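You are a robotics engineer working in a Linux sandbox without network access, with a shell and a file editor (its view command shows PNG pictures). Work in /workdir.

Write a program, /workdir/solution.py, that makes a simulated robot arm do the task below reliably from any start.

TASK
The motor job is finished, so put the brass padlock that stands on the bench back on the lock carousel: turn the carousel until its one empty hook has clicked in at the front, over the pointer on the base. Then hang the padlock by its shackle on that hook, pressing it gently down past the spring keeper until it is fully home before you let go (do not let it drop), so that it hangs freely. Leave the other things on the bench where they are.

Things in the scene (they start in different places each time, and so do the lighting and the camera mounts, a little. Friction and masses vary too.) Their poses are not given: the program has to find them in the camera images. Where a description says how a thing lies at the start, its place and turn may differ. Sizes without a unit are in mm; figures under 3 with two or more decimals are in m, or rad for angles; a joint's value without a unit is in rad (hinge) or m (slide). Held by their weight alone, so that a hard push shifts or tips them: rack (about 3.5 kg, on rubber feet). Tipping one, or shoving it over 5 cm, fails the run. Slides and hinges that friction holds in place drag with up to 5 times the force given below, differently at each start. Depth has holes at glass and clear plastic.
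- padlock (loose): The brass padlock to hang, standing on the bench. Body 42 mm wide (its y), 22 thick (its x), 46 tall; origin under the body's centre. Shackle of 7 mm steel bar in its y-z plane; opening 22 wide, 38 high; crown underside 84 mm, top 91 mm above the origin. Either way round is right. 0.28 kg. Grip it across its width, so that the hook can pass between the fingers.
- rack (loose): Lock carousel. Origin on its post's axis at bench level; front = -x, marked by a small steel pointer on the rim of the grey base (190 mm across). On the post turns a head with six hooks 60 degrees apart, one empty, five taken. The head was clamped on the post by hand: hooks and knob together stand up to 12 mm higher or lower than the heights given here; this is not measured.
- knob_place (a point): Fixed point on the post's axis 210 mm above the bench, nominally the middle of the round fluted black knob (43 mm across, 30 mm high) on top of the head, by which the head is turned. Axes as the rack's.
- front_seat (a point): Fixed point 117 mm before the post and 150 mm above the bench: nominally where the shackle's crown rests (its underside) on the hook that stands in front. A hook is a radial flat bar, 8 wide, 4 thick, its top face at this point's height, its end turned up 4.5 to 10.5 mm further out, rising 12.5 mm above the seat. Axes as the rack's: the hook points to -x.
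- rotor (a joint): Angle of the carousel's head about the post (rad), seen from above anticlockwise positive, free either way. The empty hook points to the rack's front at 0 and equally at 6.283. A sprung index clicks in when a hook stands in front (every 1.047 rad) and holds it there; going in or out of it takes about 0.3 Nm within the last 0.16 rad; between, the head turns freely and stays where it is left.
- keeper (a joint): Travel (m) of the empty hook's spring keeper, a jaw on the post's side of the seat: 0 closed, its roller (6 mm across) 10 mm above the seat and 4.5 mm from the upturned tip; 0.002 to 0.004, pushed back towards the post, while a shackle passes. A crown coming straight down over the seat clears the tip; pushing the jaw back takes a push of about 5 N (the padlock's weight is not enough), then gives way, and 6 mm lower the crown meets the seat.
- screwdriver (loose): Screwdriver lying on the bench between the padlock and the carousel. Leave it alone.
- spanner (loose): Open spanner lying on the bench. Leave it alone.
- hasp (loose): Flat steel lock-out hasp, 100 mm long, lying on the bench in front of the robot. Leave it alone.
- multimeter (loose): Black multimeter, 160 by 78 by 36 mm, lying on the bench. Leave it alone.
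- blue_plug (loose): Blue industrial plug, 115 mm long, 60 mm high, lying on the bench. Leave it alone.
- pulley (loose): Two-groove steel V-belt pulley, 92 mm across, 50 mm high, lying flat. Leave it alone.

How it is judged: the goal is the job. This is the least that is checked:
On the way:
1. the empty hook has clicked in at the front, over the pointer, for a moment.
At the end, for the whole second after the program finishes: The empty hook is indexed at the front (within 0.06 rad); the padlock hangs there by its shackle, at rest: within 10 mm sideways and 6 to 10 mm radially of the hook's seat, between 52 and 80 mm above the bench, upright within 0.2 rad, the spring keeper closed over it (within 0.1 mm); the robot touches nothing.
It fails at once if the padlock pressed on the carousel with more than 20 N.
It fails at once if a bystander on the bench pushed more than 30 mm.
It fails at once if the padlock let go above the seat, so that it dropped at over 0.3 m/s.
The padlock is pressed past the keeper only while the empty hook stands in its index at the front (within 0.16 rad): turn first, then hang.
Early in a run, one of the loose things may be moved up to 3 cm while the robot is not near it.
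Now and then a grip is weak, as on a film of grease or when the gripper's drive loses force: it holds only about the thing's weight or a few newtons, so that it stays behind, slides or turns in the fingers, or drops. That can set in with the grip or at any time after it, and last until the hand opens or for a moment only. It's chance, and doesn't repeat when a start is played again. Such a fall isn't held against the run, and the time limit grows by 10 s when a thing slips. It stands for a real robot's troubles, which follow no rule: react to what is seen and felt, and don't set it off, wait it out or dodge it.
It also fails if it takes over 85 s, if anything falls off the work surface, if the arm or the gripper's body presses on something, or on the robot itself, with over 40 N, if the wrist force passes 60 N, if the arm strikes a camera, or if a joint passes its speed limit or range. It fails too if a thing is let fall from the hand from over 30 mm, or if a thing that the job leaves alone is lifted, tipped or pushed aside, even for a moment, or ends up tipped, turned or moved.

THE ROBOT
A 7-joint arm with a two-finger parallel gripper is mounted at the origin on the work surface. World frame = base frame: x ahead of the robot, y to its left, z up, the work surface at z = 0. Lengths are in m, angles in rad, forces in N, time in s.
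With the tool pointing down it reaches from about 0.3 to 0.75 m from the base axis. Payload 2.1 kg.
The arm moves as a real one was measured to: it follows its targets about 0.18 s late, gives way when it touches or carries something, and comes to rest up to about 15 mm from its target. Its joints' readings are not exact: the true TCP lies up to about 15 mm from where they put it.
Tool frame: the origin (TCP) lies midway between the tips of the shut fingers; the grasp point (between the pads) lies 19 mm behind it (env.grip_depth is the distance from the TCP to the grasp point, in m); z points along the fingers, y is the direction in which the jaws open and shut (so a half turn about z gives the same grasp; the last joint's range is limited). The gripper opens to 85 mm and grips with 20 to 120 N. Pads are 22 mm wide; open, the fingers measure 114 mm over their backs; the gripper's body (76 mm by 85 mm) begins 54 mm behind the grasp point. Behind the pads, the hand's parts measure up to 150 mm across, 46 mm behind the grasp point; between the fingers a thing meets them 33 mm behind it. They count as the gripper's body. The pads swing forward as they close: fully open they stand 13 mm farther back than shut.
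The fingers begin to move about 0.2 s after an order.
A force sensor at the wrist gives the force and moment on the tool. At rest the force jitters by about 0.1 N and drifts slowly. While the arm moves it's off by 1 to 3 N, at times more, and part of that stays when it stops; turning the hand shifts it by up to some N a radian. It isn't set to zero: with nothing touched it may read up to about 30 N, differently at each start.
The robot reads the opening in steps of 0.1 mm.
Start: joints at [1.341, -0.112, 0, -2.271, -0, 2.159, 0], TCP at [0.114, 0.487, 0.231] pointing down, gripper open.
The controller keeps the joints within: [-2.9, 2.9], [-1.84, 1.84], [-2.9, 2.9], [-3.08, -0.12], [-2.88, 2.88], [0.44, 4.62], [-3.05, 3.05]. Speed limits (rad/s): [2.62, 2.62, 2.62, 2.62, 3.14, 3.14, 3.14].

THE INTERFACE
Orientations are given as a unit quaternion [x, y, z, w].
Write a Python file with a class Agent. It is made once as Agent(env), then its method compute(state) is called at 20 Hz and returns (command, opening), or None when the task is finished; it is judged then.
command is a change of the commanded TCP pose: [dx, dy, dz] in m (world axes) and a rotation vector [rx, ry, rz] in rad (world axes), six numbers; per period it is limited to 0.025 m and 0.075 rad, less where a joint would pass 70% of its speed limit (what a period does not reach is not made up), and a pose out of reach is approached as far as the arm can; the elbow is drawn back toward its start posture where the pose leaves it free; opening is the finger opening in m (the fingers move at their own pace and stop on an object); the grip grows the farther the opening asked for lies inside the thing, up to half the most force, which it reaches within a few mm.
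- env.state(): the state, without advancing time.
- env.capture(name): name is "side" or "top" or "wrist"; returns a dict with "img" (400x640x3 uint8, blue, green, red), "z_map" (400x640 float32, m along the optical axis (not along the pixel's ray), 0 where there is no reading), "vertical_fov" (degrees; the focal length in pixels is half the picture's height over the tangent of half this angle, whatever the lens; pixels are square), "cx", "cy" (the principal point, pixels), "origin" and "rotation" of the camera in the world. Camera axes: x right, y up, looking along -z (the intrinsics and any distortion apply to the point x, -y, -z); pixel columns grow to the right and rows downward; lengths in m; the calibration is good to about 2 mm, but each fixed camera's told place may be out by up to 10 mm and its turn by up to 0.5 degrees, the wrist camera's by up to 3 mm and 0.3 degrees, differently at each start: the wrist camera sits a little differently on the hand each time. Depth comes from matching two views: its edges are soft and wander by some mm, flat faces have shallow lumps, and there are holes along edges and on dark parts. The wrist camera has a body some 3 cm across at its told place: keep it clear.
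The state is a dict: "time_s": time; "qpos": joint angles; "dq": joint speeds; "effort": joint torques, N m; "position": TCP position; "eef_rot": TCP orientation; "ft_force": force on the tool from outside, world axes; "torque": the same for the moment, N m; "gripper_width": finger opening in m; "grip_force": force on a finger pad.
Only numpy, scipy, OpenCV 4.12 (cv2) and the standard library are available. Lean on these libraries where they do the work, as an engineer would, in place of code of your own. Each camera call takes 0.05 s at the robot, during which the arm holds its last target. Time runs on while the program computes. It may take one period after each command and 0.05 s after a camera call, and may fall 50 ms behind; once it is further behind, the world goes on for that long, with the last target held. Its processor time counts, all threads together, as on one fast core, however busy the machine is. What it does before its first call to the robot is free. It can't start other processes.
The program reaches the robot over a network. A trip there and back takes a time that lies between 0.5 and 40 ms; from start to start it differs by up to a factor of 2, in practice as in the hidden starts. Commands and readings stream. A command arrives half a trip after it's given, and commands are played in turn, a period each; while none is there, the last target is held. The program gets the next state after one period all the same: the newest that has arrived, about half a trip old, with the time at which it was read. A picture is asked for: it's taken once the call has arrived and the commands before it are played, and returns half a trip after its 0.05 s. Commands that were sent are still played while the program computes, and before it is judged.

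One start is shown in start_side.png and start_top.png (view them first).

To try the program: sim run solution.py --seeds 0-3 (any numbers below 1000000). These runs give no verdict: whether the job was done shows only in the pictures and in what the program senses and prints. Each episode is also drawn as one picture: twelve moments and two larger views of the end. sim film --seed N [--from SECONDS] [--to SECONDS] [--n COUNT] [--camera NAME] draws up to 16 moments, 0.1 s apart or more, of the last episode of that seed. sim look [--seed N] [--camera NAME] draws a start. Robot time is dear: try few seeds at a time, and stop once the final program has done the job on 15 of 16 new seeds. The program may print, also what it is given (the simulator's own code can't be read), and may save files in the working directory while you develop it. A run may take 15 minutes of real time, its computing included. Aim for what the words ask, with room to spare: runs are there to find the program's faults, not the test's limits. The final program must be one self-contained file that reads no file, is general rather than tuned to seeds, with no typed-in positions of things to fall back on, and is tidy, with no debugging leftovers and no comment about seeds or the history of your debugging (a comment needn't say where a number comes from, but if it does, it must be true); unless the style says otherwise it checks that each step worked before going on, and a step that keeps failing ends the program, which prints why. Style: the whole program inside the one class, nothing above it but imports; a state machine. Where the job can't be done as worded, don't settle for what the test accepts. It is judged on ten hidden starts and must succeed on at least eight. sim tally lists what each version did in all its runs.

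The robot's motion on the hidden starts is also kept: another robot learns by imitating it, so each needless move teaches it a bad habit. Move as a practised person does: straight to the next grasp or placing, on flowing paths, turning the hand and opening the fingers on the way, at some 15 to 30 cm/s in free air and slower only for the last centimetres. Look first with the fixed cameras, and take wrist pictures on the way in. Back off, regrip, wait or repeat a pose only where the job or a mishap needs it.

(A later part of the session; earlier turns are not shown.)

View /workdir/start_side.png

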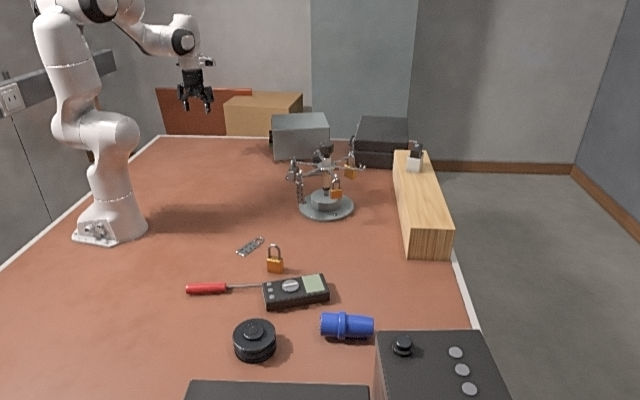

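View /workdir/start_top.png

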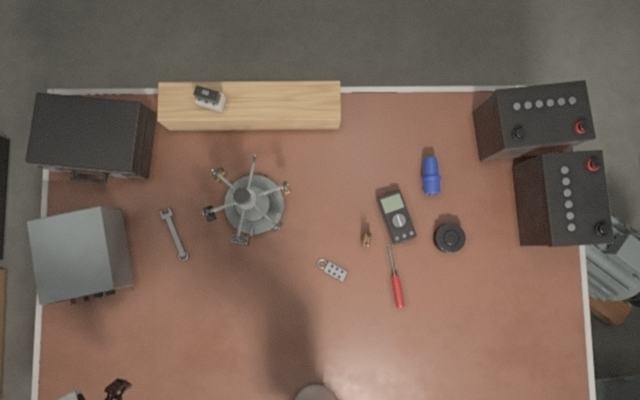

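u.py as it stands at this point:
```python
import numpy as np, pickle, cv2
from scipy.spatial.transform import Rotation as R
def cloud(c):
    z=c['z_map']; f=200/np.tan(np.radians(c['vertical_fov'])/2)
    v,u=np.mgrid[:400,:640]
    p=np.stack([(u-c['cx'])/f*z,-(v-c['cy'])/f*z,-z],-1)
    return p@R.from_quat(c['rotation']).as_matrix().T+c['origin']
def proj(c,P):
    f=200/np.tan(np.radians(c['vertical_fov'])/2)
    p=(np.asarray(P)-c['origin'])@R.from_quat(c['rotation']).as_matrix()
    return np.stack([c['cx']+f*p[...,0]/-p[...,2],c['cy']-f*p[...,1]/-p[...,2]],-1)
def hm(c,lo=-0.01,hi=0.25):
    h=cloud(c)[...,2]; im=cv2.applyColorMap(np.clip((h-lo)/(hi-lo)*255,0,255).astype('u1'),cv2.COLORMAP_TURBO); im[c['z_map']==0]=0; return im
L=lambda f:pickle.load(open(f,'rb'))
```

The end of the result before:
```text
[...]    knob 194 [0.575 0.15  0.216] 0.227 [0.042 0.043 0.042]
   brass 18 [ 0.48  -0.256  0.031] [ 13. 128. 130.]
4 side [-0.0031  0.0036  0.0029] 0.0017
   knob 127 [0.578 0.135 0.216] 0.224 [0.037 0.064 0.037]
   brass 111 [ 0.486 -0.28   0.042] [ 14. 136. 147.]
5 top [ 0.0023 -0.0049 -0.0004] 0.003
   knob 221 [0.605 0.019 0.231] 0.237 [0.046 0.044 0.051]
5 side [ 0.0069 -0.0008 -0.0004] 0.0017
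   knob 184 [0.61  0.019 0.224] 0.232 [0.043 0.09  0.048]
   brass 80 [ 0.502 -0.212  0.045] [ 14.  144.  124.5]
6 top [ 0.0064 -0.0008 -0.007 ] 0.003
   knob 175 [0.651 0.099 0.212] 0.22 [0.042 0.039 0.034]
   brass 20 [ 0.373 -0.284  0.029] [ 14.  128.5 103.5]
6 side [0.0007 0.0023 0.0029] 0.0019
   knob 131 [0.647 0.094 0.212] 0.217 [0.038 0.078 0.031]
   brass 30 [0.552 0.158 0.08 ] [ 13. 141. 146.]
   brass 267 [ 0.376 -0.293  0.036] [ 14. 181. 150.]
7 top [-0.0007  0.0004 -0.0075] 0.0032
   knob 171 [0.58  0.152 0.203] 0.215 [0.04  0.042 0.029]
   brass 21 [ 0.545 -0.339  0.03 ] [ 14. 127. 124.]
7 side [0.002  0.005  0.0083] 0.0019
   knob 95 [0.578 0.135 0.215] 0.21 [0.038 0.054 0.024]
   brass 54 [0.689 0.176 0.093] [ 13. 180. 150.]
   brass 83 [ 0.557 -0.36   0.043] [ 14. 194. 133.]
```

```bash
cd /workdir; cat > ex.py <<'E'
import numpy as np, pickle, os, cv2
from scipy.spatial.transform import Rotation as R
from scipy import ndimage as ni
def cloud(c):
    z=c['z_map']; f=200/np.tan(np.radians(c['vertical_fov'])/2)
    v,u=np.mgrid[:400,:640]
    p=np.stack([(u-c['cx'])/f*z,-(v-c['cy'])/f*z,-z],-1)
    return p@R.from_quat(c['rotation']).as_matrix().T+c['origin']
def down(y): return R.from_euler('z',y)*R.from_euler('x',np.pi)
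class Agent:
    def __init__(s, env):
        s.env=env; s.g=s.run(); s.log=[]; s.pics=[]; s.op=.085
    def compute(s, st):
        s.st=st
        try: r=next(s.g)
        except StopIteration:
            k=len([f for f in os.listdir('d') if f.startswith('e')])
            pickle.dump((s.log,s.pics),open(f'd/e{k}.pkl','wb')); return None
        s.log.append((st,s.p.copy(),s.r.as_quat()))
        return r,s.op
    def go(s,p,r,T,hold=15):
        p0,r0=s.p,s.r; n=int(T*20); dr=(r*r0.inv()).as_rotvec()
        for i in range(1,n+1):
            a=i/n;a=a*a*(3-2*a)
            q=p0+a*(np.array(p)-p0); rr=R.from_rotvec(a*dr)*r0
            c=np.r_[q-s.p,(rr*s.r.inv()).as_rotvec()]; s.p,s.r=q,rr
            yield c
        for i in range(hold): yield np.zeros(6)
    def pic(s):
        c=s.env.capture('wrist'); c['st']=s.env.state(); s.pics.append(c)
    def run(s):
        s.p=s.st['position'].copy(); s.r=R.from_quat(s.st['eef_rot'])
        c=s.env.capture('top');P=cloud(c);m=(c['z_map']>0)&(P[...,0]>.25)&(P[...,0]<.75)&(abs(P[...,1])<.4)&(P[...,2]>.19)&(P[...,2]<.26)
        k=np.median(P[m],0)
        c=s.env.capture('side');P=cloud(c);hsv=cv2.cvtColor(c['img'],cv2.COLOR_BGR2HSV)
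        m=(c['z_map']>0)&(P[...,0]>.25)&(P[...,0]<.75)&(P[...,1]<-.15)&(P[...,2]>.015)&(P[...,2]<.06)&(hsv[...,0]>=13)&(hsv[...,0]<30)&(hsv[...,1]>110)
        l=np.median(P[m],0)
        yield from s.go([k[0]-.12,k[1]+.1,.33],down(.2),2);s.pic()
        yield from s.go([k[0],k[1],.29],down(0),1.2);s.pic()
        yield from s.go([k[0]-.11,k[1],.26],down(0),1.2);s.pic()
        yield from s.go([k[0]-.17,k[1],.19],down(0),1.2);s.pic()
        yield from s.go([k[0]-.17,k[1]-.1,.26],down(0),1,0)
        yield from s.go([l[0],l[1],.2],down(-.3),2);s.pic()
        yield from s.go([l[0],l[1],.13],down(-.3),1);s.pic()
        yield from s.go([l[0],l[1],.13],down(1.7),2.2);s.pic()
        s.op=0
        yield from s.go([l[0],l[1],.16],down(0),2.2);s.pic()
E
sim run ex.py --seeds 0-1; python3 -c "
from u import *
for k in (0,1):
  log,pics=L(f'd/e{k}.pkl')
  cv2.imwrite(f'a{k}.png',np.vstack([np.hstack([pics[i]['img'],hm(pics[i]),pics[i+4]['img']]) for i in range(4)]))
log,pics=L(f'd/e0.pkl')
for st,p,q in log[::4]:
  print(round(st['time_s'],2),p.round(3),((st['position']-p)*1e3).round(1),(R.from_quat(st['eef_rot'])*R.from_quat(q).inv()).as_rotvec().round(3),(st['ft_force']-log[0][0]['ft_force']).round(1),(st['torque']-log[0][0]['torque']).round(2),round(st['gripper_width'],4))
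"; python3 -c "import matplotlib"
```

View /workdir/a0.png

View /workdir/a1.png

```text
seed 0: ran (22.09 s)
  peaks (forces smoothed over 0.04 s; joint_speed as a share of its limit): {'wrist_N': 1.07, 'joint_speed': 0.41}
seed 1: ran (22.17 s)
  peaks (forces smoothed over 0.04 s; joint_speed as a share of its limit): {'wrist_N': 1.02, 'joint_speed': 0.4}
seed 0 drawn, picture: /workdir/pics/film_10_0.png
seed 1 drawn, picture: /workdir/pics/film_10_1.png
2 run
0.0 [0.115 0.487 0.232] [-0.7  0.4 -0.2] [ 0.    -0.     0.002] [0. 0. 0.] [0. 0. 0.] 0.0854
0.36 [0.13  0.478 0.236] [-15.7   9.3  -4.2] [0.    0.    0.048] [-0.2  0.2 -0. ] [ 0.01  0.04 -0.  ] 0.0854
0.56 [0.162 0.459 0.245] [-38.2  25.8 -12.2] [0.001 0.001 0.123] [-0.4  1.1  0.3] [0.05 0.09 0.  ] 0.085
0.76 [0.206 0.433 0.256] [-53.   39.9 -17.9] [0.001 0.005 0.178] [-0.9  1.  -1.6] [ 0.04  0.06 -0.02] 0.085
0.96 [0.259 0.402 0.27 ] [-61.5  47.6 -19.2] [0.005 0.011 0.212] [-0.1 -0.1 -0.9] [ 0.04  0.04 -0.03] 0.085
1.16 [0.314 0.37  0.285] [-66.   47.5 -21. ] [0.01 0.01 0.23] [-2.3 -0.9 -1.1] [ 0.05  0.02 -0.05] 0.085
1.36 [0.369 0.338 0.299] [-68.2  42.1 -23.6] [0.015 0.008 0.231] [-1.5 -0.6  0.4] [ 0.03  0.03 -0.05] 0.085
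1.56 [0.418 0.309 0.312] [-66.3  35.1 -19.6] [0.025 0.003 0.214] [-2.8 -0.5  0.1] [ 0.03  0.03 -0.06] 0.085
1.76 [0.456 0.286 0.322] [-57.7  25.2 -12.8] [ 0.03  -0.006  0.18 ] [-3.8 -1.1  0.1] [ 0.02  0.03 -0.08] 0.085
1.96 [0.481 0.272 0.328] [-40.4  13.1  -8.6] [ 0.02  -0.013  0.129] [-3.2 -0.6 -0.1] [ 0.05  0.02 -0.07] 0.085
2.16 [0.487 0.268 0.33 ] [-16.5  -1.   -4.2] [ 0.005 -0.017  0.062] [-3.  -0.1 -0.4] [ 0.07  0.01 -0.07] 0.085
2.36 [0.487 0.268 0.33 ] [-2.9 -7.6 -2.2] [-0.004 -0.018  0.025] [-3.5 -0.4  0.2] [ 0.09  0.02 -0.07] 0.085
2.56 [0.487 0.268 0.33 ] [-1.5 -6.6 -2. ] [-0.007 -0.017  0.019] [-4.1  0.3 -0.2] [ 0.13  0.06 -0.07] 0.085
2.76 [0.487 0.268 0.33 ] [-2.  -5.7 -1.6] [-0.008 -0.017  0.019] [-4.3 -0.  -0. ] [ 0.13  0.07 -0.08] 0.085
3.04 [0.489 0.266 0.329] [-4.2 -4.1 -0.7] [-0.008 -0.017  0.021] [-4.3 -0.1 -0.1] [ 0.13  0.06 -0.07] 0.085
3.24 [0.505 0.253 0.324] [-19.8   8.5   4.6] [-0.009 -0.017  0.046] [-4.5  0.6 -0.3] [ 0.16  0.1  -0.07] 0.085
3.44 [0.532 0.231 0.315] [-37.2  19.9  10.7] [-0.012 -0.014  0.064] [-4.5 -0.   1.3] [ 0.17  0.09 -0.08] 0.085
3.64 [0.561 0.206 0.305] [-47.   23.9  13.5] [-0.017 -0.007  0.059] [-4.   0.1 -1. ] [ 0.16  0.07 -0.08] 0.085
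3.84 [0.588 0.184 0.296] [-45.9  21.8  12.3] [-0.019 -0.004  0.041] [-4.8  0.7 -0.1] [ 0.16  0.04 -0.08] 0.085
4.04 [0.604 0.17  0.291] [-35.   12.2   7.6] [-0.02  -0.001  0.019] [-4.4  0.8 -0.1] [ 0.15  0.01 -0.07] 0.085
4.24 [0.607 0.168 0.29 ] [-16.8  -2.2   1. ] [-0.021 -0.    -0.011] [-4.2 -0.  -0.2] [ 0.14 -0.01 -0.06] 0.085
4.44 [0.607 0.168 0.29 ] [-7.6 -7.5 -1.8] [-0.023 -0.002 -0.022] [-4.5 -0.2 -0. ] [ 0.14 -0.   -0.07] 0.085
4.64 [0.607 0.168 0.29 ] [-6.5 -4.8 -0.9] [-0.02  -0.004 -0.018] [-4.7  0.3  0.4] [ 0.17  0.02 -0.07] 0.085
4.84 [0.607 0.168 0.29 ] [-6.3 -3.5 -0.5] [-0.016 -0.004 -0.016] [-4.7  0.5  0.2] [ 0.16  0.03 -0.06] 0.085
5.13 [0.602 0.168 0.289] [-1.5 -3.2  0.5] [-0.012 -0.003 -0.016] [-4.5  0.4  0.4] [ 0.14  0.02 -0.07] 0.085
5.33 [0.584 0.168 0.284] [16.1 -2.3  5.2] [-0.011 -0.002 -0.015] [-4.9  0.4  0.2] [ 0.14  0.01 -0.07] 0.085
5.53 [0.558 0.168 0.277] [36.3  0.5  8.6] [-0.009  0.007 -0.009] [-3.6  0.5  0.6] [ 0.15 -0.02 -0.07] 0.085
5.73 [0.531 0.168 0.269] [44.9  3.2  8.2] [-0.003  0.017  0.003] [-4.5  1.2  0.2] [ 0.14 -0.03 -0.07] 0.085
5.93 [0.509 0.168 0.263] [41.3  4.8  8.1] [0.005 0.023 0.007] [-4.5  0.3 -0.1] [ 0.12 -0.   -0.07] 0.085
6.13 [0.497 0.168 0.26 ] [27.2  5.1  5.8] [0.007 0.024 0.009] [-4.5  0.7 -0.2] [ 0.13  0.03 -0.07] 0.085
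6.33 [0.497 0.168 0.26 ] [9.5 5.  1.7] [0.009 0.023 0.01 ] [-5.3  0.4 -0.5] [ 0.12  0.04 -0.07] 0.085
6.53 [0.497 0.168 0.26 ] [3.4 4.2 0.6] [0.01  0.021 0.01 ] [-4.5  0.3 -0. ] [ 0.12  0.01 -0.06] 0.085
6.73 [0.497 0.168 0.26 ] [3.  3.4 0. ] [0.011 0.02  0.008] [-4.6  0.2  0.2] [ 0.11 -0.01 -0.07] 0.085
6.93 [0.497 0.168 0.26 ] [ 3.1  3.3 -0.1] [0.01  0.02  0.008] [-4.5  0.5  0.1] [ 0.12 -0.01 -0.07] 0.085
7.22 [0.492 0.168 0.255] [7.5 3.3 5.1] [0.01  0.02  0.008] [-4.2  0.6  0.3] [ 0.12 -0.01 -0.07] 0.085
7.42 [0.481 0.168 0.242] [16.9  3.5 15. ] [0.01  0.02  0.009] [-4.6  0.1  0.4] [ 0.11 -0.01 -0.07] 0.085
7.62 [0.467 0.168 0.225] [23.6  4.  20.8] [0.009 0.022 0.009] [-4.8  0.2 -0.1] [ 0.12 -0.02 -0.07] 0.085
7.82 [0.452 0.168 0.208] [25.1  4.6 20.9] [0.008 0.025 0.009] [-5.2  0.4  1.2] [ 0.12 -0.01 -0.07] 0.085
8.02 [0.441 0.168 0.195] [21.4  4.6 16.1] [0.007 0.026 0.009] [-4.8  0.8  0.7] [ 0.12 -0.   -0.07] 0.085
8.22 [0.437 0.168 0.19 ] [12.8  4.   6.5] [0.007 0.026 0.009] [-4.7  0.9 -1. ] [ 0.13  0.02 -0.06] 0.085
8.42 [0.437 0.168 0.19 ] [ 4.9  3.5 -1.4] [0.007 0.025 0.009] [-4.8  0.5  0. ] [ 0.13  0.02 -0.06] 0.085
8.62 [0.437 0.168 0.19 ] [ 3.3  3.3 -1.8] [0.008 0.023 0.009] [-4.8  0.5  0. ] [ 0.12 -0.01 -0.06] 0.085
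8.82 [0.437 0.168 0.19 ] [ 3.4  3.3 -1. ] [0.008 0.021 0.009] [-4.8  0.2  0.3] [ 0.11  0.   -0.07] 0.085
9.02 [0.437 0.168 0.191] [ 3.4  4.  -1.5] [0.008 0.021 0.009] [-4.7  0.4  0.1] [ 0.12 -0.01 -0.07] 0.085
9.31 [0.437 0.153 0.201] [  3.5  18.6 -11.8] [0.008 0.021 0.008] [-4.7  0.9 -0.1] [ 0.15  0.01 -0.07] 0.085
9.51 [0.437 0.126 0.22 ] [  6.2  38.9 -25.9] [ 0.01   0.013 -0.004] [-4.9  1.1 -0.5] [ 0.18 -0.01 -0.07] 0.085
9.71 [0.437 0.097 0.24 ] [  8.2  45.8 -30.6] [ 0.005  0.008 -0.023] [-4.5  1.2  0.3] [ 0.19  0.01 -0.07] 0.085
9.91 [0.437 0.074 0.256] [  7.9  36.3 -24.2] [ 0.006  0.004 -0.031] [-4.8  0.1  0.1] [ 0.12  0.02 -0.06] 0.085
10.11 [0.437 0.068 0.26 ] [  5.   16.7 -10.2] [ 0.009  0.001 -0.032] [-4.8 -0.1  1. ] [ 0.07  0.03 -0.08] 0.085
10.31 [0.445 0.054 0.257] [-5.2 19.6  0.6] [ 0.011 -0.003 -0.019] [-4.6  0.1  0.4] [ 0.11  0.06 -0.07] 0.085
10.51 [0.463 0.024 0.252] [-21.8  40.9   5.9] [ 0.011 -0.003  0.002] [-4.4  0.8 -0.1] [ 0.19  0.05 -0.06] 0.085
10.71 [ 0.488 -0.016  0.245] [-39.6  56.4  10.6] [ 0.012 -0.002  0.016] [-5.4  0.5  1. ] [ 0.17  0.08 -0.08] 0.085
10.91 [ 0.517 -0.064  0.237] [-48.4  65.8  13.9] [ 0.013 -0.006  0.024] [-5.2  1.4  0.7] [ 0.16  0.06 -0.07] 0.085
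11.11 [ 0.548 -0.115  0.228] [-52.6  68.6  15.2] [ 0.002 -0.008  0.031] [-5.7  0.6  0.6] [ 0.17  0.04 -0.07] 0.085
11.31 [ 0.578 -0.165  0.219] [-54.2  66.3  15.6] [-0.012 -0.005  0.033] [-5.8  2.3  0.6] [ 0.17  0.03 -0.06] 0.085
11.51 [ 0.605 -0.209  0.211] [-50.   61.   14.9] [-0.016 -0.01   0.028] [-4.8  0.2 -0.9] [ 0.17  0.03 -0.06] 0.085
11.71 [ 0.627 -0.245  0.205] [-42.5  50.   11.9] [-0.02  -0.012  0.018] [-5.3 -0.1 -0.4] [ 0.17  0.01 -0.07] 0.085
11.91 [ 0.64  -0.267  0.201] [-33.2  32.6   8.1] [-0.024 -0.006  0.004] [-5.7  1.3  0.9] [ 0.15  0.   -0.05] 0.085
12.11 [ 0.643 -0.272  0.2  ] [-19.6  11.    3.3] [-0.027  0.    -0.013] [-5.   1.  -0.9] [ 0.14 -0.01 -0.05] 0.085
12.31 [ 0.643 -0.272  0.2  ] [-10.    0.5  -0.4] [-0.026  0.004 -0.02 ] [-5.1  0.9  0. ] [ 0.16 -0.02 -0.05] 0.085
12.51 [ 0.643 -0.272  0.2  ] [-6.2  1.6 -0.2] [-0.019  0.001 -0.018] [-5.7  1.5  0.8] [ 0.17  0.   -0.04] 0.085
12.71 [ 0.643 -0.272  0.2  ] [-4.6  3.1  0.8] [-0.012 -0.002 -0.016] [-5.7  1.2  0.6] [ 0.17  0.02 -0.06] 0.085
12.99 [ 0.643 -0.272  0.198] [-3.8  4.3  2.3] [-0.003 -0.006 -0.016] [-5.3  1.   0.1] [ 0.16  0.03 -0.06] 0.085
13.19 [ 0.643 -0.272  0.185] [-3.5  5.  15. ] [ 0.002 -0.007 -0.016] [-5.9  1.1  0.3] [ 0.15  0.03 -0.06] 0.085
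13.39 [ 0.643 -0.272  0.165] [-4.3  5.9 28.5] [ 0.008 -0.    -0.015] [-5.9  1.7  0.3] [ 0.14  0.04 -0.05] 0.085
13.59 [ 0.643 -0.272  0.145] [-2.4  4.8 31.7] [ 0.009  0.004 -0.013] [-5.7  0.5 -0. ] [ 0.13  0.01 -0.06] 0.085
13.79 [ 0.643 -0.272  0.132] [-0.4  3.5 22.7] [ 0.008  0.007 -0.012] [-5.   1.  -0.2] [ 0.14  0.01 -0.05] 0.085
13.99 [ 0.643 -0.272  0.13 ] [0.1 3.  7.4] [ 0.008  0.008 -0.01 ] [-4.9  1.  -0.3] [ 0.13  0.01 -0.05] 0.085
14.19 [ 0.643 -0.272  0.13 ] [0.3 2.9 2.3] [ 0.008  0.008 -0.007] [-5.3  1.2  0.3] [ 0.14  0.02 -0.06] 0.085
14.39 [ 0.643 -0.272  0.13 ] [0.5 2.7 2.1] [ 0.008  0.007 -0.005] [-5.6  1.1  0.2] [ 0.14  0.01 -0.06] 0.085
14.59 [ 0.643 -0.272  0.13 ] [0.5 2.6 1.9] [ 0.009  0.007 -0.003] [-5.5  1.4 -0.1] [ 0.13  0.01 -0.05] 0.085
14.88 [ 0.643 -0.272  0.13 ] [0.5 2.5 1.7] [ 0.009  0.007 -0.027] [-5.4  1.3  0.1] [ 0.14  0.01 -0.06] 0.085
15.08 [ 0.643 -0.272  0.13 ] [0.5 2.6 1.5] [ 0.007  0.008 -0.13 ] [-5.5  0.7  0.2] [ 0.13  0.01 -0.06] 0.085
15.28 [ 0.643 -0.272  0.13 ] [0.9 3.6 1.2] [ 0.003  0.01  -0.238] [-5.5  1.3 -0.2] [ 0.14  0.01 -0.06] 0.085
15.48 [ 0.643 -0.272  0.13 ] [0.9 3.6 0.8] [ 0.001  0.011 -0.316] [-5.   0.   0.3] [ 0.12  0.01 -0.06] 0.085
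15.68 [ 0.643 -0.272  0.13 ] [0.8 3.3 0.6] [-0.     0.011 -0.369] [-4.6  0.4 -0.8] [ 0.09  0.04 -0.07] 0.085
15.88 [ 0.643 -0.272  0.13 ] [0.9 3.3 0.9] [-0.001  0.01  -0.396] [-3.6 -0.5 -0.1] [ 0.06  0.04 -0.07] 0.085
16.08 [ 0.643 -0.272  0.13 ] [1.2 3.2 1.6] [-0.001  0.009 -0.399] [-2.8 -1.6 -0.7] [ 0.02  0.04 -0.06] 0.085
16.28 [ 0.643 -0.272  0.13 ] [1.7 3.1 2.6] [-0.001  0.007 -0.376] [-1.4 -0.4 -0.4] [-0.01  0.03 -0.04] 0.085
16.48 [ 0.643 -0.272  0.13 ] [2.  2.9 3.6] [-0.001  0.005 -0.329] [-1.  -0.6 -0.5] [-0.05  0.02 -0.02] 0.085
16.68 [ 0.643 -0.272  0.13 ] [1.8 3.  3.9] [ 0.     0.004 -0.257] [ 0.4 -0.   0.4] [-0.05  0.01 -0.  ] 0.085
16.88 [ 0.643 -0.272  0.13 ] [1.6 3.1 4. ] [ 0.001  0.003 -0.16 ] [ 0.8  0.3 -0.1] [-0.07 -0.02  0.02] 0.085
17.08 [ 0.643 -0.272  0.13 ] [1.5 3.1 3.9] [ 0.002  0.003 -0.066] [ 0.9  0.7 -0.4] [-0.08 -0.03  0.04] 0.085
17.28 [ 0.643 -0.272  0.13 ] [1.5 3.1 3.9] [ 0.002  0.003 -0.036] [ 1.2  0.9 -0. ] [-0.08 -0.04  0.05] 0.085
17.48 [ 0.643 -0.272  0.13 ] [1.2 2.3 3.8] [ 0.001  0.004 -0.028] [ 1.3  1.1 -0.2] [-0.06 -0.04  0.04] 0.085
17.68 [ 0.643 -0.272  0.13 ] [0.2 0.5 3.4] [-0.003  0.006 -0.025] [ 0.7  1.1 -0.3] [-0.07 -0.03  0.05] 0.085
17.97 [ 0.643 -0.272  0.131] [-0.3 -0.3  2. ] [-0.01   0.01   0.018] [1.2 1.5 0. ] [-0.05 -0.05  0.04] 0.085
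18.17 [ 0.643 -0.272  0.133] [-0.8 -0.7 -0.6] [-0.008  0.012  0.119] [1.  1.  0.2] [-0.05 -0.05  0.04] 0.0705
18.37 [ 0.643 -0.272  0.135] [-1.7 -1.6 -4.3] [-0.003  0.012  0.212] [ 1.1  0.7 -0.3] [-0.07 -0.03  0.03] 0.0408
18.57 [ 0.643 -0.272  0.139] [-1.7 -1.5 -7.3] [-0.001  0.011  0.275] [-0. -0.  0.] [-0.06 -0.02  0.01] 0.0092
18.77 [ 0.643 -0.272  0.143] [-0.8 -1.6 -7.9] [-0.003  0.008  0.314] [-0.4  0.6  0.1] [-0.03  0.01 -0.  ] 0.0
18.97 [ 0.643 -0.272  0.147] [ 0.2 -2.1 -7.9] [-0.006  0.003  0.332] [-0.9 -0.1 -0.3] [-0.01  0.03 -0.03] 0.0
19.17 [ 0.643 -0.272  0.151] [ 0.9 -2.6 -8.1] [-0.009 -0.     0.329] [-2.1 -1.5  0.2] [ 0.02  0.04 -0.05] 0.0
19.37 [ 0.643 -0.272  0.155] [ 0.4 -2.7 -8. ] [-0.01  -0.001  0.304] [-2.4 -1.1 -0.2] [ 0.06  0.06 -0.06] 0.0
19.57 [ 0.643 -0.272  0.157] [-0.2 -2.6 -7.1] [-0.011 -0.     0.259] [-3.3 -0.5 -0.4] [ 0.08  0.06 -0.07] 0.0
19.77 [ 0.643 -0.272  0.159] [-0.8 -2.5 -6. ] [-0.012 -0.     0.192] [-3.5 -0.7 -0.2] [ 0.1   0.07 -0.08] 0.0
19.97 [ 0.643 -0.272  0.16 ] [-1.1 -2.4 -4.6] [-0.013 -0.     0.104] [-4.3  0.3  0.1] [ 0.12  0.05 -0.07] 0.0
20.17 [ 0.643 -0.272  0.16 ] [-1.3 -2.3 -3.6] [-0.013 -0.     0.039] [-4.6  0.4 -0. ] [ 0.13  0.05 -0.07] 0.0
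20.37 [ 0.643 -0.272  0.16 ] [-1.3 -2.3 -3.5] [-0.013 -0.001  0.021] [-4.7  0.2 -0.3] [ 0.13  0.05 -0.07] 0.0
20.57 [ 0.643 -0.272  0.16 ] [-1.3 -2.2 -3.5] [-0.013 -0.001  0.017] [-4.5  0.  -0.2] [ 0.13  0.05 -0.07] 0.0
Traceback (most recent call last):
  File "<string>", line 1, in <module>
    import matplotlib
ModuleNotFoundError: No module named 'matplotlib'
```

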